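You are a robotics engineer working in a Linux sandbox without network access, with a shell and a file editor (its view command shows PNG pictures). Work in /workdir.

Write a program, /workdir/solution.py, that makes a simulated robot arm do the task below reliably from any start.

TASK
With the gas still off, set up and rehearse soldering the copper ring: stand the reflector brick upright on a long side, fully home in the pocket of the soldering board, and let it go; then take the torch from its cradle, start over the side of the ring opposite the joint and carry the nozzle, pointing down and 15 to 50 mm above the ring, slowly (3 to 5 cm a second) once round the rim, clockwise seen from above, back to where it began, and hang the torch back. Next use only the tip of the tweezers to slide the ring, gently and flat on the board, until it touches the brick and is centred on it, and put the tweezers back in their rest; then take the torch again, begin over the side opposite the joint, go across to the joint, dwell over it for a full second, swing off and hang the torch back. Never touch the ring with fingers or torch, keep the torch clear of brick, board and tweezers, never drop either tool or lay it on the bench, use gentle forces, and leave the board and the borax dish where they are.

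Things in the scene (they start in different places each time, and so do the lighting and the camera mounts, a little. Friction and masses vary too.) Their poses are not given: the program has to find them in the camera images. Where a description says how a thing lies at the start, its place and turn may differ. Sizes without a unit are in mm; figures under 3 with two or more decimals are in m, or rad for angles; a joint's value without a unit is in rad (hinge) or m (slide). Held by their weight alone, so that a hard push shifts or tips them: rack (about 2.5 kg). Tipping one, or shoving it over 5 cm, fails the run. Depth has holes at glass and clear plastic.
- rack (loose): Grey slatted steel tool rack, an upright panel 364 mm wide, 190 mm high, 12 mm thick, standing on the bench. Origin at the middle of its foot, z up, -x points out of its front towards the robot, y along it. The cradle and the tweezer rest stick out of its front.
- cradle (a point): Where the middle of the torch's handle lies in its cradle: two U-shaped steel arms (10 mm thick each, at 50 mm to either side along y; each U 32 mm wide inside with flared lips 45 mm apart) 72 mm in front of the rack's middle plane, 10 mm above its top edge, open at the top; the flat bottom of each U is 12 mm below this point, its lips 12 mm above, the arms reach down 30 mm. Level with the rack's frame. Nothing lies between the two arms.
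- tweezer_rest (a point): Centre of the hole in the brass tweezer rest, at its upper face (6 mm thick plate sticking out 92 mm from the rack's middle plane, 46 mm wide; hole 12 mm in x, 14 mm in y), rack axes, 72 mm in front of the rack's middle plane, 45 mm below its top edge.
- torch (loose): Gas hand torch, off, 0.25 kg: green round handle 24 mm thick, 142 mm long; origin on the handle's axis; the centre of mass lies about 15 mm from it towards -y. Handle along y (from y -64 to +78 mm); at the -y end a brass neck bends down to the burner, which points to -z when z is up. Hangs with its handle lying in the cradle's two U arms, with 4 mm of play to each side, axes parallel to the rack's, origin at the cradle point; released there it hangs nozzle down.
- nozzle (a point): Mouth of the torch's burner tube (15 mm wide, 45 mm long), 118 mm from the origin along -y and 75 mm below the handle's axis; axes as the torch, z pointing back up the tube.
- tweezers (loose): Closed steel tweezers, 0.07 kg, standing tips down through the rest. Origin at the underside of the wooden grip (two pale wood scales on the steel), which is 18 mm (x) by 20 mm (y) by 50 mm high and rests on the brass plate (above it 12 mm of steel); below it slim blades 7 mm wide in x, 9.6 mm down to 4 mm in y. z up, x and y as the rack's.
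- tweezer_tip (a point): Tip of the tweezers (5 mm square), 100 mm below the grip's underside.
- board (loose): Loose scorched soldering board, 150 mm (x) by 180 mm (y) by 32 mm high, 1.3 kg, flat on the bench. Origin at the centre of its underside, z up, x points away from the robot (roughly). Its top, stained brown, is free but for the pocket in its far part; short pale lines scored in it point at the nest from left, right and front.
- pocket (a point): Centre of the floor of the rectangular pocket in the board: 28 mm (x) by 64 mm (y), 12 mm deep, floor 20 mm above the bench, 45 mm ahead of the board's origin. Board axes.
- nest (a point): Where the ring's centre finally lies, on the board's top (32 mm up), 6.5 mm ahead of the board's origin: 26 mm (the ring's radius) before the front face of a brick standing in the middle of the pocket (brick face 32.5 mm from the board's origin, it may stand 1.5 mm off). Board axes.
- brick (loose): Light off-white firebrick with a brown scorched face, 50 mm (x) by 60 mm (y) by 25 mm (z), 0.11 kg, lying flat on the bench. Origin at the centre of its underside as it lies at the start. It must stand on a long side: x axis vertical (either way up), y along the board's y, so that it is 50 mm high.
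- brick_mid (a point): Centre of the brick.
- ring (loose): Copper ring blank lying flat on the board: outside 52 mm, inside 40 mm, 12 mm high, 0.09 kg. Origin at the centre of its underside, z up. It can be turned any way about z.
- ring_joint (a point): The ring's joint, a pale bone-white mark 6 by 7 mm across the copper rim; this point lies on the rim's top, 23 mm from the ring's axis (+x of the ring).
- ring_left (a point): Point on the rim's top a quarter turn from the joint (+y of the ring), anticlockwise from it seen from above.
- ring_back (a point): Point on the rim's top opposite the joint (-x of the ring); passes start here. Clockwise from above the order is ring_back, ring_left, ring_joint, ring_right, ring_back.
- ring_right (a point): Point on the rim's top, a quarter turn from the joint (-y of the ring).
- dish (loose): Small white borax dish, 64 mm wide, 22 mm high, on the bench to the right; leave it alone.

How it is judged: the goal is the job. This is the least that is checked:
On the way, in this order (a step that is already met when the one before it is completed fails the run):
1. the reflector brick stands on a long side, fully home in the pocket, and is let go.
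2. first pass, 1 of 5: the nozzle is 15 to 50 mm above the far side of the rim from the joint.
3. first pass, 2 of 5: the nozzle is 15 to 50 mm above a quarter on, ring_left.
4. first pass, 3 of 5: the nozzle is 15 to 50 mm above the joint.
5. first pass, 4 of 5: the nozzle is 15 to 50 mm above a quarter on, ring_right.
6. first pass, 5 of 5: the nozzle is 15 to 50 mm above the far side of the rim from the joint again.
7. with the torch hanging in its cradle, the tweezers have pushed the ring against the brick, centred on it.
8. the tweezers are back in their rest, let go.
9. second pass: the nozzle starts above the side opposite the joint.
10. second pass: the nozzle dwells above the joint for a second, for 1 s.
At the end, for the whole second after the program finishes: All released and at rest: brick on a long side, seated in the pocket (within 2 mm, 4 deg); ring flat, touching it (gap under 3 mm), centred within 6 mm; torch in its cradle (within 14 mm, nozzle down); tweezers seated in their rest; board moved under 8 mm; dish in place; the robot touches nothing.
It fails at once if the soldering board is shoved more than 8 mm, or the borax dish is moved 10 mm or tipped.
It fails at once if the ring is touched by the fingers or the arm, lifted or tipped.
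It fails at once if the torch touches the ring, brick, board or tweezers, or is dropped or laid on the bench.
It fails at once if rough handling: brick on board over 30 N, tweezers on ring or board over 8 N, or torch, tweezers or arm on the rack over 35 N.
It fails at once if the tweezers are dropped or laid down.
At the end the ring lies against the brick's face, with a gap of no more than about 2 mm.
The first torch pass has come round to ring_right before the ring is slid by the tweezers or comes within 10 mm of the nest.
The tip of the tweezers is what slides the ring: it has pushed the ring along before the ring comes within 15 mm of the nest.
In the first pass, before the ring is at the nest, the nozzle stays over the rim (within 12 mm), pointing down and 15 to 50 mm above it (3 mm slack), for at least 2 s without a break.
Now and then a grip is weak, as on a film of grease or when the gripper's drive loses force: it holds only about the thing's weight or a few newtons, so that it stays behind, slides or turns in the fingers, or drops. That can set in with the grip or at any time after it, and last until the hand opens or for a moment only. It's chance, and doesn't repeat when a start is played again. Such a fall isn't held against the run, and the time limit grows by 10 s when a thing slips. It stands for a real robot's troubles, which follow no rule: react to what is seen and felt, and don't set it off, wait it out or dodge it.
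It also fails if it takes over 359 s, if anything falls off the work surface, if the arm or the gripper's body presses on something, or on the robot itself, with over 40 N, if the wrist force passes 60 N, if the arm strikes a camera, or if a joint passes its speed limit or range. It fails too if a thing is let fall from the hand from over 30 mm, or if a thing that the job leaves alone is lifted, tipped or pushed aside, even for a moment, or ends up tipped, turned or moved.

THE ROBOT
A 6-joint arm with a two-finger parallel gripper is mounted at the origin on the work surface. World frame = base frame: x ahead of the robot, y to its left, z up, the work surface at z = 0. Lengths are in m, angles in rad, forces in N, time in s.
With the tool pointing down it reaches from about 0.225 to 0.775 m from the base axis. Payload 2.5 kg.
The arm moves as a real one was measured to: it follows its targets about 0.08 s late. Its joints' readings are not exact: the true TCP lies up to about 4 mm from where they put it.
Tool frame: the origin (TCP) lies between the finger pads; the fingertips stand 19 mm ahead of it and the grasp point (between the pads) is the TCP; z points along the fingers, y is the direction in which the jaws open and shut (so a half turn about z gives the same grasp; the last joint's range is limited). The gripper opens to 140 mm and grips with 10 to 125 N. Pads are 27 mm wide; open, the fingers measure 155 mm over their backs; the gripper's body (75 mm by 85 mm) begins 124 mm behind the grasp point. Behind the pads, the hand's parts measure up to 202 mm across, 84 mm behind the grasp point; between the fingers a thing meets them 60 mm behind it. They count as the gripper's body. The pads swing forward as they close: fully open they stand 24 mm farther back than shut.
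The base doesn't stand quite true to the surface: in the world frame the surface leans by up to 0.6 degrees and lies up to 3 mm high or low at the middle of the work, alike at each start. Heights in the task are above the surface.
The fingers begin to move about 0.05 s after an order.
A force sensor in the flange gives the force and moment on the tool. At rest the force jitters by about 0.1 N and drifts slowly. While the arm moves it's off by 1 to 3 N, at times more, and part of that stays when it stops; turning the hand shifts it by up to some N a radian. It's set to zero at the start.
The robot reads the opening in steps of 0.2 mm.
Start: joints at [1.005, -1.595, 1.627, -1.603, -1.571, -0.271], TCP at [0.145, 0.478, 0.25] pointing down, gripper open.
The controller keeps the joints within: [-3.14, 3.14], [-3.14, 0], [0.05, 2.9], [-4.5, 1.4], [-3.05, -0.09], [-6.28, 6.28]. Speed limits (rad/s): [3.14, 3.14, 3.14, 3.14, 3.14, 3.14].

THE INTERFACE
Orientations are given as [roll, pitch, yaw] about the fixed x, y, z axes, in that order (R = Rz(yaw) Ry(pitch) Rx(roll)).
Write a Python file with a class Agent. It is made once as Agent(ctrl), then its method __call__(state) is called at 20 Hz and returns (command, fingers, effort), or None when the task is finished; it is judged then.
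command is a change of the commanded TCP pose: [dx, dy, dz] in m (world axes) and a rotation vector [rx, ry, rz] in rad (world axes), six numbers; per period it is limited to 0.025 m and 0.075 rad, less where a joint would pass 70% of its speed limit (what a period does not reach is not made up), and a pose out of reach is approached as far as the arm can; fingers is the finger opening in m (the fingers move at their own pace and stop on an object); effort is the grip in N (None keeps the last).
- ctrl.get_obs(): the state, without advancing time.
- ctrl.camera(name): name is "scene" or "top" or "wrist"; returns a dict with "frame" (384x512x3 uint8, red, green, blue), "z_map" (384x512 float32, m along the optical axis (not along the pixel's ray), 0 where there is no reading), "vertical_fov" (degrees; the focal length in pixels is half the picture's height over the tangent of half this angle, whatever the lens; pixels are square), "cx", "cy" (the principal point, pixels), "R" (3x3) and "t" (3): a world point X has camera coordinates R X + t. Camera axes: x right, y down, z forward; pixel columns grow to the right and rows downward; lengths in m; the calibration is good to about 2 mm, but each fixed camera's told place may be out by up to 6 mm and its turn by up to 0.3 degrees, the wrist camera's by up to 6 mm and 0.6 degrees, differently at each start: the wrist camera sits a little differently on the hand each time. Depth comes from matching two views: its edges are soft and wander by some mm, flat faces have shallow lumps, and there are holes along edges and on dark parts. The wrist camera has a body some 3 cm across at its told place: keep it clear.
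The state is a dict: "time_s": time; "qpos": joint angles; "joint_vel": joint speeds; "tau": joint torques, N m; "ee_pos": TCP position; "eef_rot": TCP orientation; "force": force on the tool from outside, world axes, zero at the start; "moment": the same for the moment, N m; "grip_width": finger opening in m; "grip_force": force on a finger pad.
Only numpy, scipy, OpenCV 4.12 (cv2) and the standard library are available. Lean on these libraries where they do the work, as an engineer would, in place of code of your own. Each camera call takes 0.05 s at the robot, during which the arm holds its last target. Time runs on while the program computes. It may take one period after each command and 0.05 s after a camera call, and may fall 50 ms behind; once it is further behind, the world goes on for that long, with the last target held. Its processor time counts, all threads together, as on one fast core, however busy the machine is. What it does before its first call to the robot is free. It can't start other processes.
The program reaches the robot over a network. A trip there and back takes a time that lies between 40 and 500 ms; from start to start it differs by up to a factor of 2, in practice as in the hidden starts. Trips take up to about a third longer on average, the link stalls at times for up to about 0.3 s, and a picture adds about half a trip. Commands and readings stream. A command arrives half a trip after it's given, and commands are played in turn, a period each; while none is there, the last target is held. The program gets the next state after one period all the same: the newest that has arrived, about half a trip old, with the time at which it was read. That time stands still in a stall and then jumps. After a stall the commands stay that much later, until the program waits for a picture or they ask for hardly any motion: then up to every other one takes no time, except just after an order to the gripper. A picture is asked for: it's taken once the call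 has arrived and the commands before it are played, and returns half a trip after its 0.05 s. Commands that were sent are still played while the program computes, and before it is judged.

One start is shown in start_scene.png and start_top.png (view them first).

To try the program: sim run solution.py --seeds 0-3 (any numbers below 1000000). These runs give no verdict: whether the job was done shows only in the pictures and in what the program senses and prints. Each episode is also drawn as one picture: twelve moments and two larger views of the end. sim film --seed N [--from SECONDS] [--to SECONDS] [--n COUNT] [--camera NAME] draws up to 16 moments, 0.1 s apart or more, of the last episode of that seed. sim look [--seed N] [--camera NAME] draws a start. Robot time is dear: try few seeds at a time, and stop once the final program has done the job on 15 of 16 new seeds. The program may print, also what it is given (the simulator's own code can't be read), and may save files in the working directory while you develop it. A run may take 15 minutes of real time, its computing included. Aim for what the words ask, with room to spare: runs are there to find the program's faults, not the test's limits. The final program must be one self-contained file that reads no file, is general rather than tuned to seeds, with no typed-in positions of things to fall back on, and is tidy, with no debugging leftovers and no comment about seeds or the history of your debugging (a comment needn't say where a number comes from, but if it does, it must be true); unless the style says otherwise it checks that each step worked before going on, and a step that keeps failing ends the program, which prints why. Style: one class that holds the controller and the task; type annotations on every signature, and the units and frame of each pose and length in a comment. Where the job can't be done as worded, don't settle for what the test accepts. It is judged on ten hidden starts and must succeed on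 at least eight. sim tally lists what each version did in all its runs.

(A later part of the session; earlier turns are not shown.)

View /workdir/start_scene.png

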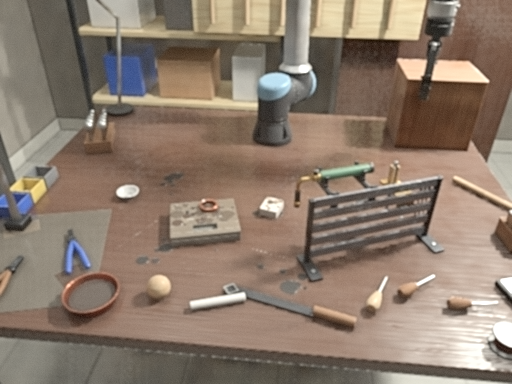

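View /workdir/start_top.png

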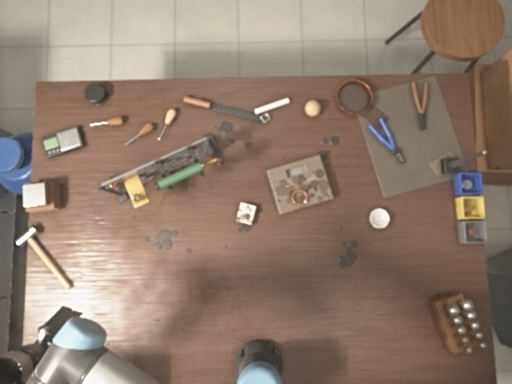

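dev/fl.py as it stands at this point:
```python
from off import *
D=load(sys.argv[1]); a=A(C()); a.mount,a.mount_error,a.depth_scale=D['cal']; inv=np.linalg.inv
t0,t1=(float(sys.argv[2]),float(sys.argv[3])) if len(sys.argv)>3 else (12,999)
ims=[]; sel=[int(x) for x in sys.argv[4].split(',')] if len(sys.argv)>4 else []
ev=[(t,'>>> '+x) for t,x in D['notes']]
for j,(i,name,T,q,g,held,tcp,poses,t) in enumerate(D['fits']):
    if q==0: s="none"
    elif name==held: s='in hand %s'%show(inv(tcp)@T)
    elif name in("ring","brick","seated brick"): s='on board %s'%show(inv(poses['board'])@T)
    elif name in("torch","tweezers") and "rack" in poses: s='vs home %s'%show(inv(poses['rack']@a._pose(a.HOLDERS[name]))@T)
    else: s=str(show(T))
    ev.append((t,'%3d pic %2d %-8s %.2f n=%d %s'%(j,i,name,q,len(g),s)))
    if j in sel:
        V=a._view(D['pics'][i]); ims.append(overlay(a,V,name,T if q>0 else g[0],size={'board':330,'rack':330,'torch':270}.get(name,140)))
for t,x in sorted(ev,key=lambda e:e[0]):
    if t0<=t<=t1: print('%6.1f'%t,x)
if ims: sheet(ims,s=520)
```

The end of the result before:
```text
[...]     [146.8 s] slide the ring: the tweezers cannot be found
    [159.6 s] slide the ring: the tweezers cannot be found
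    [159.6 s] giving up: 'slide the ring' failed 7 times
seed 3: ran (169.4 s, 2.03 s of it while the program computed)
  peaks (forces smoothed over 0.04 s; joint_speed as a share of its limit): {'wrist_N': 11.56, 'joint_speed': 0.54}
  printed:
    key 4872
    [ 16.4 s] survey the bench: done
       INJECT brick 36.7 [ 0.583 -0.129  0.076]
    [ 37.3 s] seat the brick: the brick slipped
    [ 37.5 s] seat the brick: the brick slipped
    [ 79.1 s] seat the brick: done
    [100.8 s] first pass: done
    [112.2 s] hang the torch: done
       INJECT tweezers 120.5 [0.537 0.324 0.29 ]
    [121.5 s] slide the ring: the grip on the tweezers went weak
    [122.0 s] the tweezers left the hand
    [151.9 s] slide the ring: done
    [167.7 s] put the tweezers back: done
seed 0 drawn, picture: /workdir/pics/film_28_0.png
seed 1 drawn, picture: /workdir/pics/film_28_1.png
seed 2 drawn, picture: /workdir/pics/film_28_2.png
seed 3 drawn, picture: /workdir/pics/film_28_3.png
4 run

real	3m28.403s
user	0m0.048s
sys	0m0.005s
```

```bash
cd /workdir; sim film --seed 0 --from 68 --to 73.7 --n 12 --camera wrist; sim film --seed 2 --from 105 --to 109.4 --n 12 --camera scene; cd dev; python3 fl.py run_e_6174 33 80; python3 fl.py run_e_4872 36 80;  python3 fl.py run_e_16060 50 120; python3 fl.py run_e_19534 104 122
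```

```text
picture: /workdir/pics/part_0_0.png
picture: /workdir/pics/part_1_2.png
  33.1 >>> seat the brick: the grip on the brick went weak
  33.3 >>> seat the brick: the brick slipped
  33.3 >>> the brick left the hand
  36.4  16 pic  9 brick    0.83 n=2 on board [66.8   1.63 45.18 -0.43 -0.21 16.27]
  42.2  17 pic 10 brick    0.89 n=1 on board [67.7   4.32 44.06 -0.41 -0.57 15.32]
  52.5  18 pic 11 brick    0.95 n=2 in hand [ -2.11   0.27  19.08 180.   -45.84 180.  ]
  52.5  19 pic 11 board    0.87 n=1 [ 511.41 -210.33    0.72    0.07    0.8    -9.04]
  53.8  20 pic 12 brick    0.96 n=2 in hand [ -2.06   0.37  19.18 180.   -45.94 180.  ]
  53.8  21 pic 12 board    0.96 n=1 [ 511.61 -210.33    0.69   -0.05    0.82   -9.14]
  61.9 >>> seat the brick: done
  61.9  22 pic 13 board    0.94 n=1 [ 510.42 -211.64    1.34   -0.2     0.76   -8.81]
  61.9  23 pic 13 seated brick 0.98 n=1 on board [44.36  0.48 44.62  0.    0.   -0.69]
  61.9  24 pic 13 ring     0.96 n=1 on board [-24.84   1.65  31.36   0.     0.    -0.  ]
  65.9  25 pic 14 rack     0.80 n=1 [617.54 254.55   1.27   0.08   0.37  14.44]
  65.9  26 pic 14 torch    0.77 n=33 vs home [ 1.01  5.48  0.54 -0.17 -6.68  0.13]
  70.7  27 pic 15 torch    0.85 n=2 in hand [-14.69   0.03  -7.63 179.97  -0.71 -90.  ]
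  70.7  28 pic 15 torch    0.85 n=65 in hand [-14.65   0.03  -7.63 179.94  -0.76 -90.  ]
  36.7 >>> INJECT
  36.7  16 pic  9 brick    0.97 n=2 in hand [ -1.73  -0.14  19.26 180.   -45.33 180.  ]
  36.7  17 pic  9 board    0.92 n=1 [ 551.46 -139.29    0.16    0.32    0.61   20.39]
  37.3 >>> seat the brick: the brick slipped
  37.5 >>> seat the brick: the brick slipped
  38.2  18 pic 10 brick    0.89 n=2 in hand [-12.5    0.58  29.86 180.   -44.66 180.  ]
  38.2  19 pic 10 brick    0.89 n=45 in hand [ -12.52    0.32   29.84 -180.    -44.64  180.  ]
  45.0  20 pic 11 brick    0.93 n=2 in hand [ -12.36    0.04   30.03 -180.    -45.02  180.  ]
  53.3  21 pic 12 brick    0.84 n=1 on board [  5.73 306.72  13.23   0.01  -0.14  57.31]
  58.0  22 pic 13 brick    0.95 n=1 on board [  5.87 311.8   12.47   0.25  -0.19  57.58]
  68.5  23 pic 14 brick    0.94 n=2 in hand [ -1.54  -0.1   18.91 180.   -45.71 180.  ]
  68.5  24 pic 14 board    0.90 n=1 [ 550.89 -139.74    0.22    0.43    0.92   20.52]
  70.2  25 pic 15 brick    0.96 n=2 in hand [  -1.57   -0.12   18.82 -180.    -45.61 -180.  ]
  70.2  26 pic 15 board    0.90 n=1 [ 551.25 -139.47    0.19    0.32    0.62   20.41]
  79.1 >>> seat the brick: done
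  79.1  27 pic 16 board    0.94 n=1 [ 550.48 -141.4     1.27    0.17    0.7    20.62]
  79.1  28 pic 16 seated brick 0.92 n=1 on board [44.39  0.4  44.68  0.    0.    0.17]
  79.1  29 pic 16 ring     0.93 n=1 on board [-36.96   5.93  31.38   0.     0.     0.  ]
  51.9 >>> first pass: the grip on the torch went weak
  53.0  23 pic 12 torch    0.88 n=2 in hand [-15.83  -0.21  -4.88 179.95  -1.74 -90.  ]
  58.7  24 pic 13 torch    0.90 n=2 in hand [ -15.3     0.09   -4.97 -179.96   -0.92  -90.  ]
  60.6 >>> INJECT
  61.2 >>> first pass: the torch slipped
  61.7 >>> the torch left the hand
  64.6  25 pic 14 torch    0.78 n=102 vs home [-374.98 -290.72 -174.07  -88.53  -79.48  128.19]
  67.2  26 pic 15 torch    0.74 n=102 vs home [-375.83 -288.05 -175.28 -165.91   40.05 -130.99]
  69.6  27 pic 16 torch    0.72 n=102 vs home [-374.52 -290.33 -174.27  -89.84  -79.38  129.83]
  72.4 >>> picking up the torch: not properly in the holder
  72.4  28 pic 17 torch    0.73 n=102 vs home [-374.91 -290.71 -172.89  -89.04  -79.64  128.8 ]
  76.5  29 pic 18 torch    0.89 n=21 vs home [-373.69 -290.31 -174.01  -86.82  -79.29  126.42]
  87.2  30 pic 19 torch    0.87 n=2 in hand [   0.     -0.3     2.18 -172.56   89.51  -82.56]
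  87.2  31 pic 19 rack     0.81 n=1 [623.41 341.26   2.82   0.16   0.29  25.47]
  94.0 >>> picking up the torch: not properly in the holder
  94.0  32 pic 20 rack     0.80 n=1 [624.35 341.23   2.16   0.16   0.29  24.89]
  94.0  33 pic 20 torch    0.81 n=33 vs home [  1.97 -16.58   0.79   0.24  -0.11   0.4 ]
  99.4  34 pic 21 torch    0.87 n=2 in hand [  -1.06   -0.23   -7.48 -179.94   -0.78  -90.  ]
  99.4  35 pic 21 rack     0.80 n=1 [623.51 341.26   2.17   0.16   0.29  25.23]
 106.0  36 pic 22 rack     0.78 n=1 [624.46 341.15   2.13   0.16   0.29  24.87]
 106.0  37 pic 22 torch    0.82 n=33 vs home [-0.43 -0.81  0.66  0.03  0.99  0.42]
 110.6  38 pic 23 board    0.93 n=1 [ 509.92 -151.32    1.75   -0.11    0.78   -7.16]
 110.6  39 pic 23 seated brick 0.95 n=1 on board [44.55  0.13 44.68  0.    0.    0.6 ]
 110.6  40 pic 23 ring     0.90 n=1 on board [-40.37  -3.52  31.5    0.     0.     0.  ]
 114.7  41 pic 24 rack     0.77 n=1 [624.22 341.21   2.11   0.16   0.29  24.97]
 114.7  42 pic 24 torch    0.83 n=33 vs home [-0.26 -0.91  0.57 -0.01  0.86  0.24]
 118.5 >>> first pass: the grip on the torch went weak
 119.6  43 pic 25 torch    0.92 n=2 in hand [-16.18  -0.06  -7.02 179.95  -1.5  -90.  ]
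 105.2 >>> INJECT
 106.1 >>> slide the ring: the tweezers slipped
 106.7 >>> slide the ring: the tweezers cannot be made out in the hand
 106.7  34 pic 21 tweezers 0.00 n=2 none
 106.7  35 pic 21 tweezers 0.00 n=45 none
 107.2 >>> slide the ring: the tweezers slipped
 107.2 >>> the tweezers left the hand
 111.1  36 pic 22 tweezers 0.00 n=0 none
 113.2  37 pic 23 tweezers 0.00 n=0 none
 116.0  38 pic 24 tweezers 0.00 n=16 none
 118.5  39 pic 25 tweezers 0.00 n=0 none
 121.4 >>> slide the ring: the tweezers cannot be found
 121.4  40 pic 26 tweezers 0.00 n=8 none
```

```bash
cd /workdir && cat -n solution.py | sed -n 1,480p
```

```bash
cd /workdir && cat -n solution.py | sed -n 480,1000p
```

View /workdir/pics/part_0_0.png

View /workdir/pics/part_1_2.png

```text
     1	"""Set up and rehearse soldering a copper ring, with the gas off.
     2	
     3	Units are m, rad, N and s, except that part drawings are in mm where a comment says so.
     4	A pose is a 4x4 matrix that maps the frame of a thing into the frame its comment names.
     5	"World" is the base frame as the joint readings give it. That is a few mm out, differently
     6	in each posture, so every target is measured again with the wrist camera from close by.
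     7	Frames are those of the task, except that the brick's origin is its centre.
     8	"""
     9	from collections.abc import Callable, Generator, Sequence
    10	from contextlib import suppress
    11	from itertools import product
    12	from types import SimpleNamespace
    13	from typing import Any
    14	
    15	import cv2
    16	import numpy as np
    17	from numpy.linalg import inv, norm
    18	from scipy.optimize import least_squares
    19	from scipy.spatial.transform import Rotation
    20	
    21	Array = np.ndarray
    22	Vector = Sequence[float] | Array
    23	Pose = np.ndarray
    24	View = SimpleNamespace
    25	Steps = Generator[Array, None, Any]  # yields one motion command per period
    26	
    27	
    28	class Agent:
    29	    """The controller and the task. A step that goes wrong raises RuntimeError and is tried again."""
    30	
    31	    PERIOD = 0.05  # s
    32	    ATTEMPTS = 7
    33	    UP = np.array([0.0, 0.0, 1.0])  # z axis of any frame
    34	
    35	    HOLDERS = {"torch": np.array([-0.072, -0.060, 0.200]),  # m, rack frame
    36	               "tweezers": np.array([-0.072, 0.090, 0.145])}
    37	    CLEAR = {"torch": 0.035, "tweezers": 0.112}  # m of lift that free a tool from its holder
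    38	    NOZZLE = np.array([0.0, -0.118, -0.075])  # m, torch frame
    39	    TIP = np.array([0.0, 0.0, -0.100])  # m, tweezers frame
    40	    SEAT = np.array([0.045, 0.0, 0.045])  # m, board frame: centre of the seated brick
    41	    BOARD_TOP = 0.032  # m, board frame
    42	    RING_HEIGHT = 0.012  # m
    43	    RING_RIM = 0.023  # m, radius of the middle of the rim
    44	    RING_FLATS = 0.0253  # m, outer radius as the camera sees it: the ring is faceted
    45	
    46	    NOZZLE_HEIGHT = 0.037  # m above the ring, which also clears the brick
    47	    PASS_SPEED = 0.04  # m/s
    48	    DWELL = 1.3  # s
    49	    TIP_HEIGHT = 0.005  # m above the board
    50	
    51	    VIEW_OPENING = 0.080  # m
    52	    OPENING = {"brick": 0.078, "torch": 0.044, "tweezers": 0.040}  # m, around the thing
    53	    WIDTH = {"brick": 0.060, "torch": 0.024, "tweezers": 0.019}  # m, on the thing
    54	    EFFORT = {"brick": 35.0, "torch": 45.0, "tweezers": 35.0}  # N
    55	    SLIP = 0.007  # m that a part of a held thing may move in the hand
    56	    TRACKED = 0.5  # share of a model that a picture must confirm where the thing is expected
    57	    FOUND = {"brick": 0.6, "torch": 0.6, "tweezers": 0.68}  # the same when it is searched for
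    58	
    59	    # Boxes that enclose each thing: centre and size (mm, frame of the thing).
    60	    HULLS = {
    61	        "board": [((0, 0, 16), (150, 180, 32))],
    62	        "brick": [((0, 0, 0), (50, 60, 25))],
    63	        "ring": [((0, 0, 6), (48, 48, 12))],
    64	        "rack": [((0, 0, 95), (14, 364, 190)), ((-46, 90, 142), (92, 46, 6))]
    65	                + [((-50, y, 191), (96, 10, 42)) for y in (-110, -10)],
    66	        "torch": [((0, 7, 0), (24, 142, 24)), ((0, -93, 5), (16, 58, 28)), ((0, -118, -37), (15, 15, 76))],
    67	        "tweezers": [((0, 0, 31), (18, 20, 62)), ((0, 0, -50), (7, 9, 100))],
    68	    }
    69	
    70	    def __init__(self, ctrl: Any) -> None:
    71	        self.ctrl = ctrl
    72	        self.models = self._make_models()
    73	        self.shells = {name: np.vstack([self._box(*box, 10)[::3, :3] for box in hull])
    74	                       for name, hull in self.HULLS.items()}  # points on the hulls (m, frame of the thing)
    75	        self.state = ctrl.get_obs()
    76	        self.target = self._tcp()  # commanded TCP pose, world
    77	        self.yaw = self._split(self.target)[0]  # rad, of the target, not wrapped
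    78	        self.opening = float(self.state["grip_width"])  # m, commanded
    79	        self.effort = 20.0  # N
    80	        self.mount = inv(self.target) @ self._told_pose(ctrl.camera("wrist"))  # told camera pose, tool frame
    81	        self.mount_error = np.eye(4)  # takes the told camera pose to the true one, tool frame
    82	        self.depth_scale = 1.0
    83	        self.poses: dict[str, Pose] = {}  # things where last seen, world
    84	        self.bench = np.zeros(3)  # its height is bench @ (x, y, 1) (m, world)
    85	        self.fixtures = np.empty((0, 3))  # m, world: what else lay on the bench at the start
    86	        self.clutter = np.empty((0, 3))  # m, world: low things seen by the last search
    87	        self.work_seen = False  # whether nothing can have moved ring and brick since they were measured
    88	        self.tool_out: str | None = None  # tool that has not been seen back in its holder
    89	        self.tool_in_use = False  # as against on its way back
    90	        self.held: str | None = None
    91	        self.in_hand = np.eye(4)  # the held thing, tool frame
    92	        self.as_gripped = np.eye(4)  # the same when the fingers closed
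    93	        self.held_width: float | None = None  # m, opening that is being watched
    94	        self.watch_force = False
    95	        self.picked_at = np.eye(4)  # TCP pose (world) where the held thing was gripped
    96	        self.steps = self._task()
    97	
    98	    def __call__(self, state: dict[str, Any]) -> tuple[Array, float, float] | None:
    99	        self.state = state
   100	        command = next(self.steps, None)
   101	        return None if command is None else (command, self.opening, self.effort)
   102	
   103	    # ------------------------------------------------------------------ the task
   104	
   105	    def _task(self) -> Steps:
   106	        plan: list[tuple[str, Callable[[], Steps]]] = [
   107	            ("survey the bench", self._survey),
   108	            ("seat the brick", self._seat_brick),
   109	            ("first pass", self._first_pass),
   110	            ("hang the torch", self._stow),
   111	            ("slide the ring", self._slide_ring),
   112	            ("put the tweezers back", self._stow),
   113	            ("second pass", self._second_pass),
   114	            ("hang the torch again", self._stow),
   115	        ]
   116	        for title, step in plan:
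   117	            for attempt in range(self.ATTEMPTS):
   118	                try:
   119	                    if attempt:
   120	                        yield from self._recover()
   121	                    yield from step()
   122	                    self._say(f"{title}: done")
   123	                    break
   124	                except RuntimeError as trouble:
   125	                    self._say(f"{title}: {trouble}")
   126	            else:
   127	                self._say(f"giving up: '{title}' failed {self.ATTEMPTS} times")
   128	                return
   129	        self._say("finished")
   130	
   131	    def _say(self, text: str) -> None:
   132	        print(f"[{self.state['time_s']:5.1f} s] {text}")
   133	
   134	    def _survey(self) -> Steps:
   135	        """Place things roughly with the top camera, then calibrate the wrist camera and measure them."""
   136	        top = self._view(self.ctrl.camera("top"), wrist=False)
   137	        self.poses["board"] = self._guess_board(top, 0.009)
   138	        self._place_rack(self._level(self._guess_handle(top)))
   139	        points = np.vstack(self._blobs(top, self._measure_bench(top) > 0.01, 20))
   140	        self.fixtures = points[self._gaps(points, self._known_boxes()) > 0.03]
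   141	        self.opening = self.VIEW_OPENING
   142	        yield from self._travel(self._home("torch") @ self._hand((0, 0, 0.085), np.pi / 2))
   143	        rack_picture = (yield from self._look()).picture
   144	        pictures = []
   145	        for height, turn in ((0.19, np.pi / 2), (0.12, np.pi / 2), (0.12, 0.0), (0.12, -np.pi / 2)):
   146	            yield from self._travel(self.poses["board"] @ self._hand((0, 0, height), turn))
   147	            view = yield from self._look()
   148	            if not pictures:
   149	                self.poses["board"] = self._guess_board(view, 0.003)
   150	            pictures.append(view.picture)
   151	        self._calibrate(pictures)
   152	        self._measure_ring(self._view(pictures[-1]))
   153	        view = self._view(rack_picture)
   154	        torch = self._level(self._guess_handle(view))
   155	        self._measure(view, "torch", [torch @ self._pose((0, y, 0)) for y in (0, 0.008, -0.008)])
   156	        self._place_rack(self._level(self.poses["torch"]))
   157	        self._measure(view, "rack", [self.poses["rack"] @ self._pose((0, y, 0)) for y in (0, 0.006, -0.006)])
   158	
   159	    def _place_rack(self, torch: Pose) -> None:
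   160	        """Infer rack and tools from the pose (world) of the hanging torch."""
   161	        self.poses["rack"] = torch @ self._pose(-self.HOLDERS["torch"])
   162	        self.poses.update({tool: self._home(tool) for tool in self.HOLDERS})
   163	
   164	    def _seat_brick(self) -> Steps:
   165	        """Grip the brick's ends with the hand leaning 45 degrees one way, and lean it the other way."""
   166	        if not self.held:
   167	            between = (self.poses["board"][:3, 3] + self.poses["torch"][:3, 3]) / 2  # m, world
   168	            yield from self._search("brick", self.poses["brick"][:3, 3] if "brick" in self.poses else 0.87 * between)
   169	            self.fixtures = self.fixtures[self._gaps(self.fixtures, self._hull("brick", self.poses["brick"])) > 0.025]
   170	            if norm((inv(self.poses["board"]) @ self.poses["brick"])[:3, 3] - self.SEAT) > 0.004:
   171	                yield from self._pick("brick")
   172	        if self.held:
   173	            yield from self._insert_brick()
   174	        yield from self._view_board()
   175	
   176	    def _insert_brick(self) -> Steps:
   177	        seat = inv(self.poses["board"]) @ self._placing("brick", self.in_hand)  # board frame
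   178	
   179	        def above(height: float) -> Pose:
   180	            """TCP pose (world) with the brick `height` m above its seat."""
   181	            return self._carrying(self.poses["board"] @ self._raised(seat, height))
   182	
   183	        yield from self._travel(above(0.04))
   184	        self._measure((yield from self._check_hold()), "board")
   185	        yield from self._move(above(0.017), 0.06)
   186	        self._measure((yield from self._check_hold()), "board")
   187	        yield from self._move(above(0.0145), 0.02)
   188	        self.watch_force = False
   189	        yield from self._creep([(above(0.010), 0.003), (above(0.003), 0.008), (above(-0.0007), 0.003)], 2.5)
   190	        short = self.target[2, 3] - above(0.0)[2, 3]  # m
   191	        if short > 0.003:
   192	            raise RuntimeError(f"the brick stopped {short * 1000:.0f} mm short of the pocket's floor")
   193	        yield from self._release()
   194	
   195	    def _view_board(self) -> Steps:
   196	        """With an empty hand, measure board, seated brick, ring and joint, unless that is up to date."""
   197	        if self.work_seen or self.held:
   198	            return
   199	        self.opening = self.VIEW_OPENING
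   200	        for shift in (0.0, 0.05, -0.04):  # m; another viewpoint moves the glints on the copper
   201	            yield from self._travel(self.poses["board"] @ self._hand((-0.06 + shift, 0, 0.125), 0.0))
   202	            view = yield from self._look()
   203	            self._measure_work(view)
   204	            if self._measure_joint(view):
   205	                self.work_seen = True
   206	                return
   207	        raise RuntimeError("the ring's joint is not seen")
   208	
   209	    def _first_pass(self) -> Steps:
   210	        yield from self._view_board()
   211	        yield from self._take("torch")
   212	        yield from self._start_pass()
   213	        count = round(2 * np.pi * self.RING_RIM / self.PASS_SPEED / self.PERIOD)
   214	        for angle in np.linspace(np.pi, -np.pi, count + 1)[1:]:
   215	            yield from self._tick(self._nozzle_over(self.RING_RIM * np.cos(angle), self.RING_RIM * np.sin(angle)))
   216	        yield from self._settle()
   217	        yield from self._move(self._raised(self.target, 0.04), 0.08)
   218	        yield from self._check_hold()  # the pass counts only if the torch sat still in the hand
   219	
   220	    def _second_pass(self) -> Steps:
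   221	        yield from self._view_board()
   222	        if self.held != "torch" and not self._ring_home(0.0018):
   223	            yield from self._slide_ring()
   224	            yield from self._stow()
   225	            yield from self._view_board()
   226	        yield from self._take("torch")
   227	        yield from self._start_pass()
   228	        count = round(2 * self.RING_RIM / self.PASS_SPEED / self.PERIOD)
   229	        for x in np.linspace(-self.RING_RIM, self.RING_RIM, count + 1)[1:]:
   230	            yield from self._tick(self._nozzle_over(x, 0.0))
   231	        yield from self._settle()
   232	        yield from self._wait(self.DWELL)
   233	        yield from self._move(self._pose(self.poses["board"][:3, :3] @ (-0.07, 0.04, 0.04)) @ self.target, 0.12)
   234	        yield from self._check_hold()
   235	
   236	    def _start_pass(self) -> Steps:
   237	        """Bring the nozzle straight down over the side opposite the joint."""
   238	        yield from self._travel(self._nozzle_over(-self.RING_RIM, 0.0, 0.035))
   239	        yield from self._check_hold()
   240	        yield from self._move(self._nozzle_over(-self.RING_RIM, 0.0), 0.06)
   241	        yield from self._settle()
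   242	
   243	    def _nozzle_over(self, x: float, y: float, extra: float = 0.0) -> Pose:
   244	        """TCP pose (world) with the nozzle pointing down over x, y (m, ring frame), `extra` m too high."""
   245	        torch = self.poses["board"] @ self._pose(turn=(0, 0, np.pi / 2))  # handle towards the robot
   246	        torch[:3, 3] = self._apply(self.poses["ring"], (x, y, self.RING_HEIGHT + self.NOZZLE_HEIGHT + extra))
   247	        return self._carrying(torch @ self._pose(-self.NOZZLE))
   248	
   249	    def _slide_ring(self) -> Steps:
   250	        """Push the ring along by its inner wall: led like that, it follows the tip and cannot veer off."""
   251	        yield from self._take("tweezers")
   252	        self.work_seen = False
   253	        yield from self._travel(self._tip_at(self._ring_and_nest()[0], 0.05))
   254	        self._measure_work((yield from self._check_hold()))
   255	        reach = 0.018  # m from the ring's centre to the tip that leads it
< truncated lines 256-257 >
...  257	            ring, nest = self._ring_and_nest()
   258	            last = norm(nest - ring) < 0.008
   259	            aim = nest + (0.0006 if last else -0.005, 0.0)  # m, board frame; the brick has play to yield
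   260	            way = (aim - ring) / norm(aim - ring)
   261	            yield from self._move(self._tip_at(ring, max(self._tip_height() - 0.035, self.TIP_HEIGHT)), 0.06)
   262	            if not (yield from self._creep([(self._tip_at(ring, self.TIP_HEIGHT), 0.01)], 3.0)):
   263	                raise RuntimeError("the tip met something on its way into the ring")
   264	            yield from self._creep([(self._tip_at(ring + way * (reach - 0.004), self.TIP_HEIGHT), 0.02),
   265	                                    (self._tip_at(aim + way * reach, self.TIP_HEIGHT), 0.004 if last else 0.012)], 3.0)
   266	            yield from self._move(self._tip_at(aim, self.TIP_HEIGHT), 0.04)
   267	            self._measure_work((yield from self._check_hold()))
   268	            if last and self._ring_home(0.0007 if stroke < 2 else 0.0012):
   269	                yield from self._move(self._raised(self.target, 0.055), 0.1)
   270	                return
   271	            reach += float(np.clip((aim - self._ring_and_nest()[0]) @ way, -0.001, 0.0007))
   272	        raise RuntimeError("the ring does not come to rest against the brick")
   273	
   274	    def _ring_and_nest(self) -> tuple[Array, Array]:
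   275	        """Centre of the ring, and where it touches the middle of the brick (m, x and y, board frame)."""
   276	        to_board = inv(self.poses["board"])
   277	        ring, brick = (to_board @ self.poses["ring"])[:2, 3], (to_board @ self.poses["seated brick"])[:2, 3]
   278	        return ring, brick - (0.0125 + self.RING_FLATS, 0.0)
   279	
   280	    def _ring_home(self, gap: float) -> bool:
   281	        """Whether the ring is centred on the brick and within `gap` m of it."""
   282	        ring, nest = self._ring_and_nest()
   283	        return bool(nest[0] - ring[0] < gap and abs(nest[1] - ring[1]) < 0.002 + gap)
   284	
   285	    def _tip_at(self, place: Array, height: float) -> Pose:
   286	        """TCP pose (world) with the tweezers upright, their tip `height` m over `place` (m, board frame)."""
   287	        return self._carrying(self.poses["board"] @ self._pose(np.r_[place, self.BOARD_TOP + height] - self.TIP))
   288	
   289	    def _tip_height(self) -> float:
   290	        """Commanded height (m) of the tweezers' tip above the board."""
   291	        return float(self._apply(inv(self.poses["board"]) @ self.target @ self.in_hand, self.TIP)[2] - self.BOARD_TOP)
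   292	
   293	    # ------------------------------------------------------------------ taking and putting back
   294	
   295	    def _home(self, tool: str) -> Pose:
   296	        """Pose (world) of a tool in its holder."""
   297	        return self.poses["rack"] @ self._pose(self.HOLDERS[tool])
   298	
   299	    def _from_home(self, tool: str, pose: Pose) -> Array:
   300	        """Offset (m, rack axes) from its holder of a tool at `pose` (world)."""
   301	        return (inv(self._home(tool)) @ pose)[:3, 3]
   302	
   303	    def _take(self, tool: str) -> Steps:
   304	        """Take a tool from its holder, unless it is in the hand already."""
   305	        if self.held:
   306	            return
   307	        self.tool_out = tool
   308	        yield from self._stow(0.025)
   309	        self.tool_out, self.tool_in_use = tool, True
   310	        yield from self._pick(tool)
   311	        yield from self._check_hold()
   312	        yield from self._move(self._pose(self.poses["rack"][:3, 0] * -0.07) @ self.target, 0.15)
   313	
   314	    def _stow(self, tolerance: float = 0.006) -> Steps:
   315	        """Get the tool that is out into its holder, from the hand or from wherever it lies,
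   316	        until it is seen there upright and within `tolerance` m."""
   317	        tool = self.tool_out
   318	        if tool is None:
   319	            return
   320	        for _ in range(self.ATTEMPTS):
   321	            if self.held:
   322	                yield from self._put_back(tool)
   323	            near = norm(self._from_home(tool, self.poses[tool])[:2]) < 0.15
   324	            if not (near and (yield from self._view_holder(tool))):
   325	                yield from self._search(tool, self.poses[tool][:3, 3])
   326	            upright = self.poses[tool][:3, 2] @ self.poses["rack"][:3, 2] > np.cos(np.radians(8))
   327	            if upright and norm(self._from_home(tool, self.poses[tool])) < tolerance:
   328	                self.tool_out = None
   329	                return
   330	            self._say(f"picking up the {tool}: not properly in the holder")
   331	            yield from self._pick(tool)
   332	        raise RuntimeError(f"the {tool} will not stay in the holder")
   333	
   334	    def _view_holder(self, tool: str) -> Generator[Array, None, bool]:
   335	        """Measure the rack, and the tool if it is in its holder; tell whether it is."""
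   336	        self.opening = self.VIEW_OPENING
   337	        yield from self._travel(self._home(tool) @ self._hand((0, 0.01, 0.075 if tool == "torch" else 0.11), -np.pi / 2))
   338	        view = yield from self._look()
   339	        self._measure(view, "rack", axes=[self.UP])
   340	        if tool == "torch":
   341	            pose, support = self._best_fit(view, tool, [
   342	                guess for y in (0, -0.012, 0.012) for guess in self._rolled(tool, self._home(tool) @ self._pose((0, y, 0)), 1.6)])
   343	            if support < self.FOUND[tool]:
   344	                return False
   345	        else:  # pale wood hardly shows against brass, but the head stands out in the depth
   346	            points = self._apply(inv(self._home(tool)), view.points).reshape(-1, 3)  # m, from the rest
   347	            head = points[np.all(abs(points - (0, 0, 0.065)) < (0.02, 0.02, 0.022), axis=1)]
   348	            if len(head) < 100:
   349	                return False
   350	            top = np.percentile(head[:, 2], 95)
   351	            centre = np.median(head[head[:, 2] > top - 0.005, :2], axis=0)
   352	            before = inv(self._home(tool)) @ self.poses[tool]
   353	            turned = abs(before[1, 0]) > abs(before[0, 0])  # put back a quarter turn round
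   354	            pose = self._home(tool) @ self._pose((*centre, max(top - 0.062, 0.0)), (0, 0, turned * np.pi / 2))
   355	        self.poses[tool] = pose
   356	        return True
   357	
   358	    def _put_back(self, tool: str) -> Steps:
   359	        """Lower the held tool into its holder and let go."""
   360	        self.tool_in_use = self.watch_force = False
   361	        if not self._over_holder():
   362	            above = self._raised(self._placing(tool, self.in_hand), self.CLEAR[tool])
   363	            yield from self._travel(self._carrying(self._pose(self.poses["rack"][:3, 0] * -0.07) @ above))
   364	            yield from self._move(self._carrying(above), 0.12)
   365	        self._measure((yield from self._inspect()), "rack", axes=[self.UP])
   366	        goal, up = self._carrying(self._placing(tool, self.in_hand)), self.poses["rack"][:3, 2]
   367	        height = self._from_home(tool, self.target @ self.in_hand)[2]  # m
   368	        yield from self._move(self._pose(up * height) @ goal, 0.04)
   369	        stages = [(0.103, 0.02), (0.096, 0.005), (0.004, 0.04), (-0.001, 0.004)]  # m above home, m/s
   370	        yield from self._creep([(self._pose(up * level) @ goal, speed) for level, speed in stages
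   371	                                if level < max(height, 0.0)], 3.5)
   372	        short = self._from_home(tool, self.target @ self.in_hand)[2]  # m
   373	        if short > 0.004:
   374	            yield from self._lift_clear()
   375	            raise RuntimeError(f"the {tool} stopped {short * 1000:.0f} mm above the holder")
   376	        yield from self._release()
   377	
   378	    def _placing(self, name: str, in_hand: Pose) -> Pose:
   379	        """Best pose (world) in its holder or pocket for a thing that sits at `in_hand` (tool frame)."""
   380	        if name == "brick":
   381	            seat = self.poses["board"] @ self._pose(self.SEAT, (0, np.pi / 2, 0))
   382	            options = sorted((seat @ flip for flip in self._flips()),
   383	                             key=lambda pose: -(pose @ inv(in_hand))[0, 2])  # rather point away from the robot
   384	        elif name == "torch":
   385	            # Let go askew, the torch swings down by itself, shifted so that it passes the rack's end.
   386	            options = [self._home(name) @ self._pose((0, -0.016 if roll < -25 else 0, 0), (0, np.radians(roll), 0))
   387	                       for roll in sorted(range(-120, 121, 10), key=abs)]
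   388	        else:
   389	            options = [self._home(name) @ self._pose(turn=(0, 0, turn * np.pi / 2)) for turn in (0, 2, 1, -1)]
   390	        obstacles = self._obstacles(name)
   391	        for pose in options:
   392	            if self._feasible(pose @ inv(in_hand), name, obstacles):
   393	                return pose
   394	        raise RuntimeError(f"the {name} cannot be put away as it is held")
   395	
   396	    def _flips(self) -> list[Pose]:
   397	        """The turns that leave a box as it is."""
   398	        return [self._pose(turn=turn) for turn in np.pi * np.eye(4, 3)]
   399	
   400	    def _grasps(self, name: str) -> list[Pose]:
   401	        """TCP poses in the frame of the thing, the best first."""
   402	        pose = self.poses[name]
   403	        if name == "brick":
   404	            # Near an upper edge, so that the pads clear the bench and later the board; away from the rack.
   405	            slants = [self._hand((x, 0, z), np.pi, -np.radians(lean)) for x, z, lean in (
   406	                (-0.014, 0.0125, 45), (-0.014, 0.015, 45), (-0.014, 0.014, 35), (-0.014, 0.014, 55),
   407	                (-0.019, 0.012, 45), (-0.014, 0.005, 70), (-0.012, 0.0, 90), (-0.014, 0.012, 25))]  # m, m, degrees
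   408	            flips = sorted(self._flips(), key=lambda flip: -norm(
   409	                self._apply(pose @ flip @ slants[0], (0, 0, -0.2)) - self.poses["rack"][:3, 3]))
   410	            return [flip @ slant for group in (slants[:2], slants[2:]) for flip in flips for slant in group]
   411	        if name == "torch":
   412	            top = np.arctan2(pose[2, 0], pose[2, 2])  # rad about the handle, from its z axis to straight up
   413	            options = product((-0.008, 0.002, 0.010, 0.012), (-0.015, 0.0, -0.027, 0.02, -0.04), (0, 0.25, -0.25),
   414	                              (0, 0.35, -0.35, 0.7, -0.7), (-1, 1))
   415	            ranked = sorted(options, key=lambda o: 10 * o[0] + 20 * abs(o[1] + 0.015) + 3 * abs(o[2]) + abs(o[3]) + 0.4 * o[4])
   416	            return [self._pose(turn=(0, top + roll, 0)) @ self._hand((0, along, depth), side * np.pi / 2, lean)
   417	                    for depth, along, roll, lean, side in ranked]
   418	        grasps = [self._hand((0, 0, 0.030), yaw) for yaw in np.pi * np.array([-0.5, 0, 0.5, 1])]
   419	        # Lying tweezers are gripped at a slant, with the pads' lowest corner `bite` m past their axis.
   420	        for side, bite, lean, turn in product((1, -1), (0.0065, 0.004), np.radians([45, 60, 72]), range(4)):
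   421	            offset = 0.019 * np.sin(lean) + 0.0135 * np.cos(lean) - bite  # m
   422	            grasps.append(self._pose(turn=(0, 0, turn * np.pi / 2))
   423	                          @ self._hand((offset, 0, 0.030), np.pi * (side > 0), side * lean))
   424	        return grasps
   425	
   426	    def _choose_grasp(self, name: str) -> Pose:
   427	        """The best TCP pose (frame of the thing) from which it can be both picked up and put away."""
   428	        obstacles = np.vstack([self._obstacles(name), self.clutter])
   429	        for grasp in self._grasps(name):
   430	            if self._feasible(self.poses[name] @ grasp, name, obstacles):
   431	                with suppress(RuntimeError):
   432	                    self._placing(name, inv(grasp))
   433	                    return grasp
   434	        raise RuntimeError(f"the {name} cannot be gripped there")
   435	
   436	    def _pick(self, name: str) -> Steps:
   437	        """Grip a thing and lift it clear."""
   438	        grasp = self._choose_grasp(name)
   439	        in_holder = name != "brick" and norm(self._from_home(name, self.poses[name])) < 0.03
   440	        self.opening = self.OPENING[name]
   441	
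   442	        def before(distance: float) -> Pose:
   443	            """TCP pose (world) `distance` m short of the grasp."""
   444	            return self.poses[name] @ grasp @ self._pose((0, 0, -distance))
   445	
   446	        if in_holder:
   447	            yield from self._travel(before(0.06))
   448	            yield from self._move(before(0.0), 0.07)
   449	            yield from self._settle()
   450	        else:
   451	            for _ in range(3):  # the closer look may call for another grasp
   452	                yield from self._travel(before(0.11))
   453	                yield from self._move(before(0.055), 0.12)
   454	                view = yield from self._look()
   455	                self._measure_bench(view)
   456	                rough = self.poses[name]
   457	                self._measure(view, name, self._rolled(name, rough, np.pi))
   458	                if self._shift(name, rough, self.poses[name]) < 0.015 and self._feasible(before(0.0), name, self._obstacles(name)):
   459	                    break
   460	                grasp = self._choose_grasp(name)
   461	            else:
   462	                raise RuntimeError(f"the {name} cannot be gripped there")
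   463	            yield from self._move(before(0.05), 0.1)
   464	            yield from self._move(before(0.01), 0.08)
   465	            if not (yield from self._creep([(before(0.0), 0.01)], 4.0)):
   466	                raise RuntimeError(f"the fingers met something on their way to the {name}")
   467	        self.effort = self.EFFORT[name]
   468	        yield from self._set_fingers(0.0)
   469	        width = self.state["grip_width"]
   470	        if abs(width - self.WIDTH[name]) > 0.005:
   471	            yield from self._set_fingers(self.OPENING[name])
   472	            raise RuntimeError(f"the fingers closed to {width * 1000:.0f} mm on the {name}")
   473	        self.held, self.held_width, self.watch_force = name, width, True
   474	        self.in_hand = self.as_gripped = inv(grasp)
   475	        self.picked_at, self.clutter = self.target, np.empty((0, 3))
   476	        if in_holder:
   477	            yield from self._lift_clear()
   478	        else:
   479	            yield from self._move(self._raised(self.target, 0.03), 0.08)
   480	            yield from self._move(self.target @ self._pose((0, 0, -0.07)), 0.15)
```

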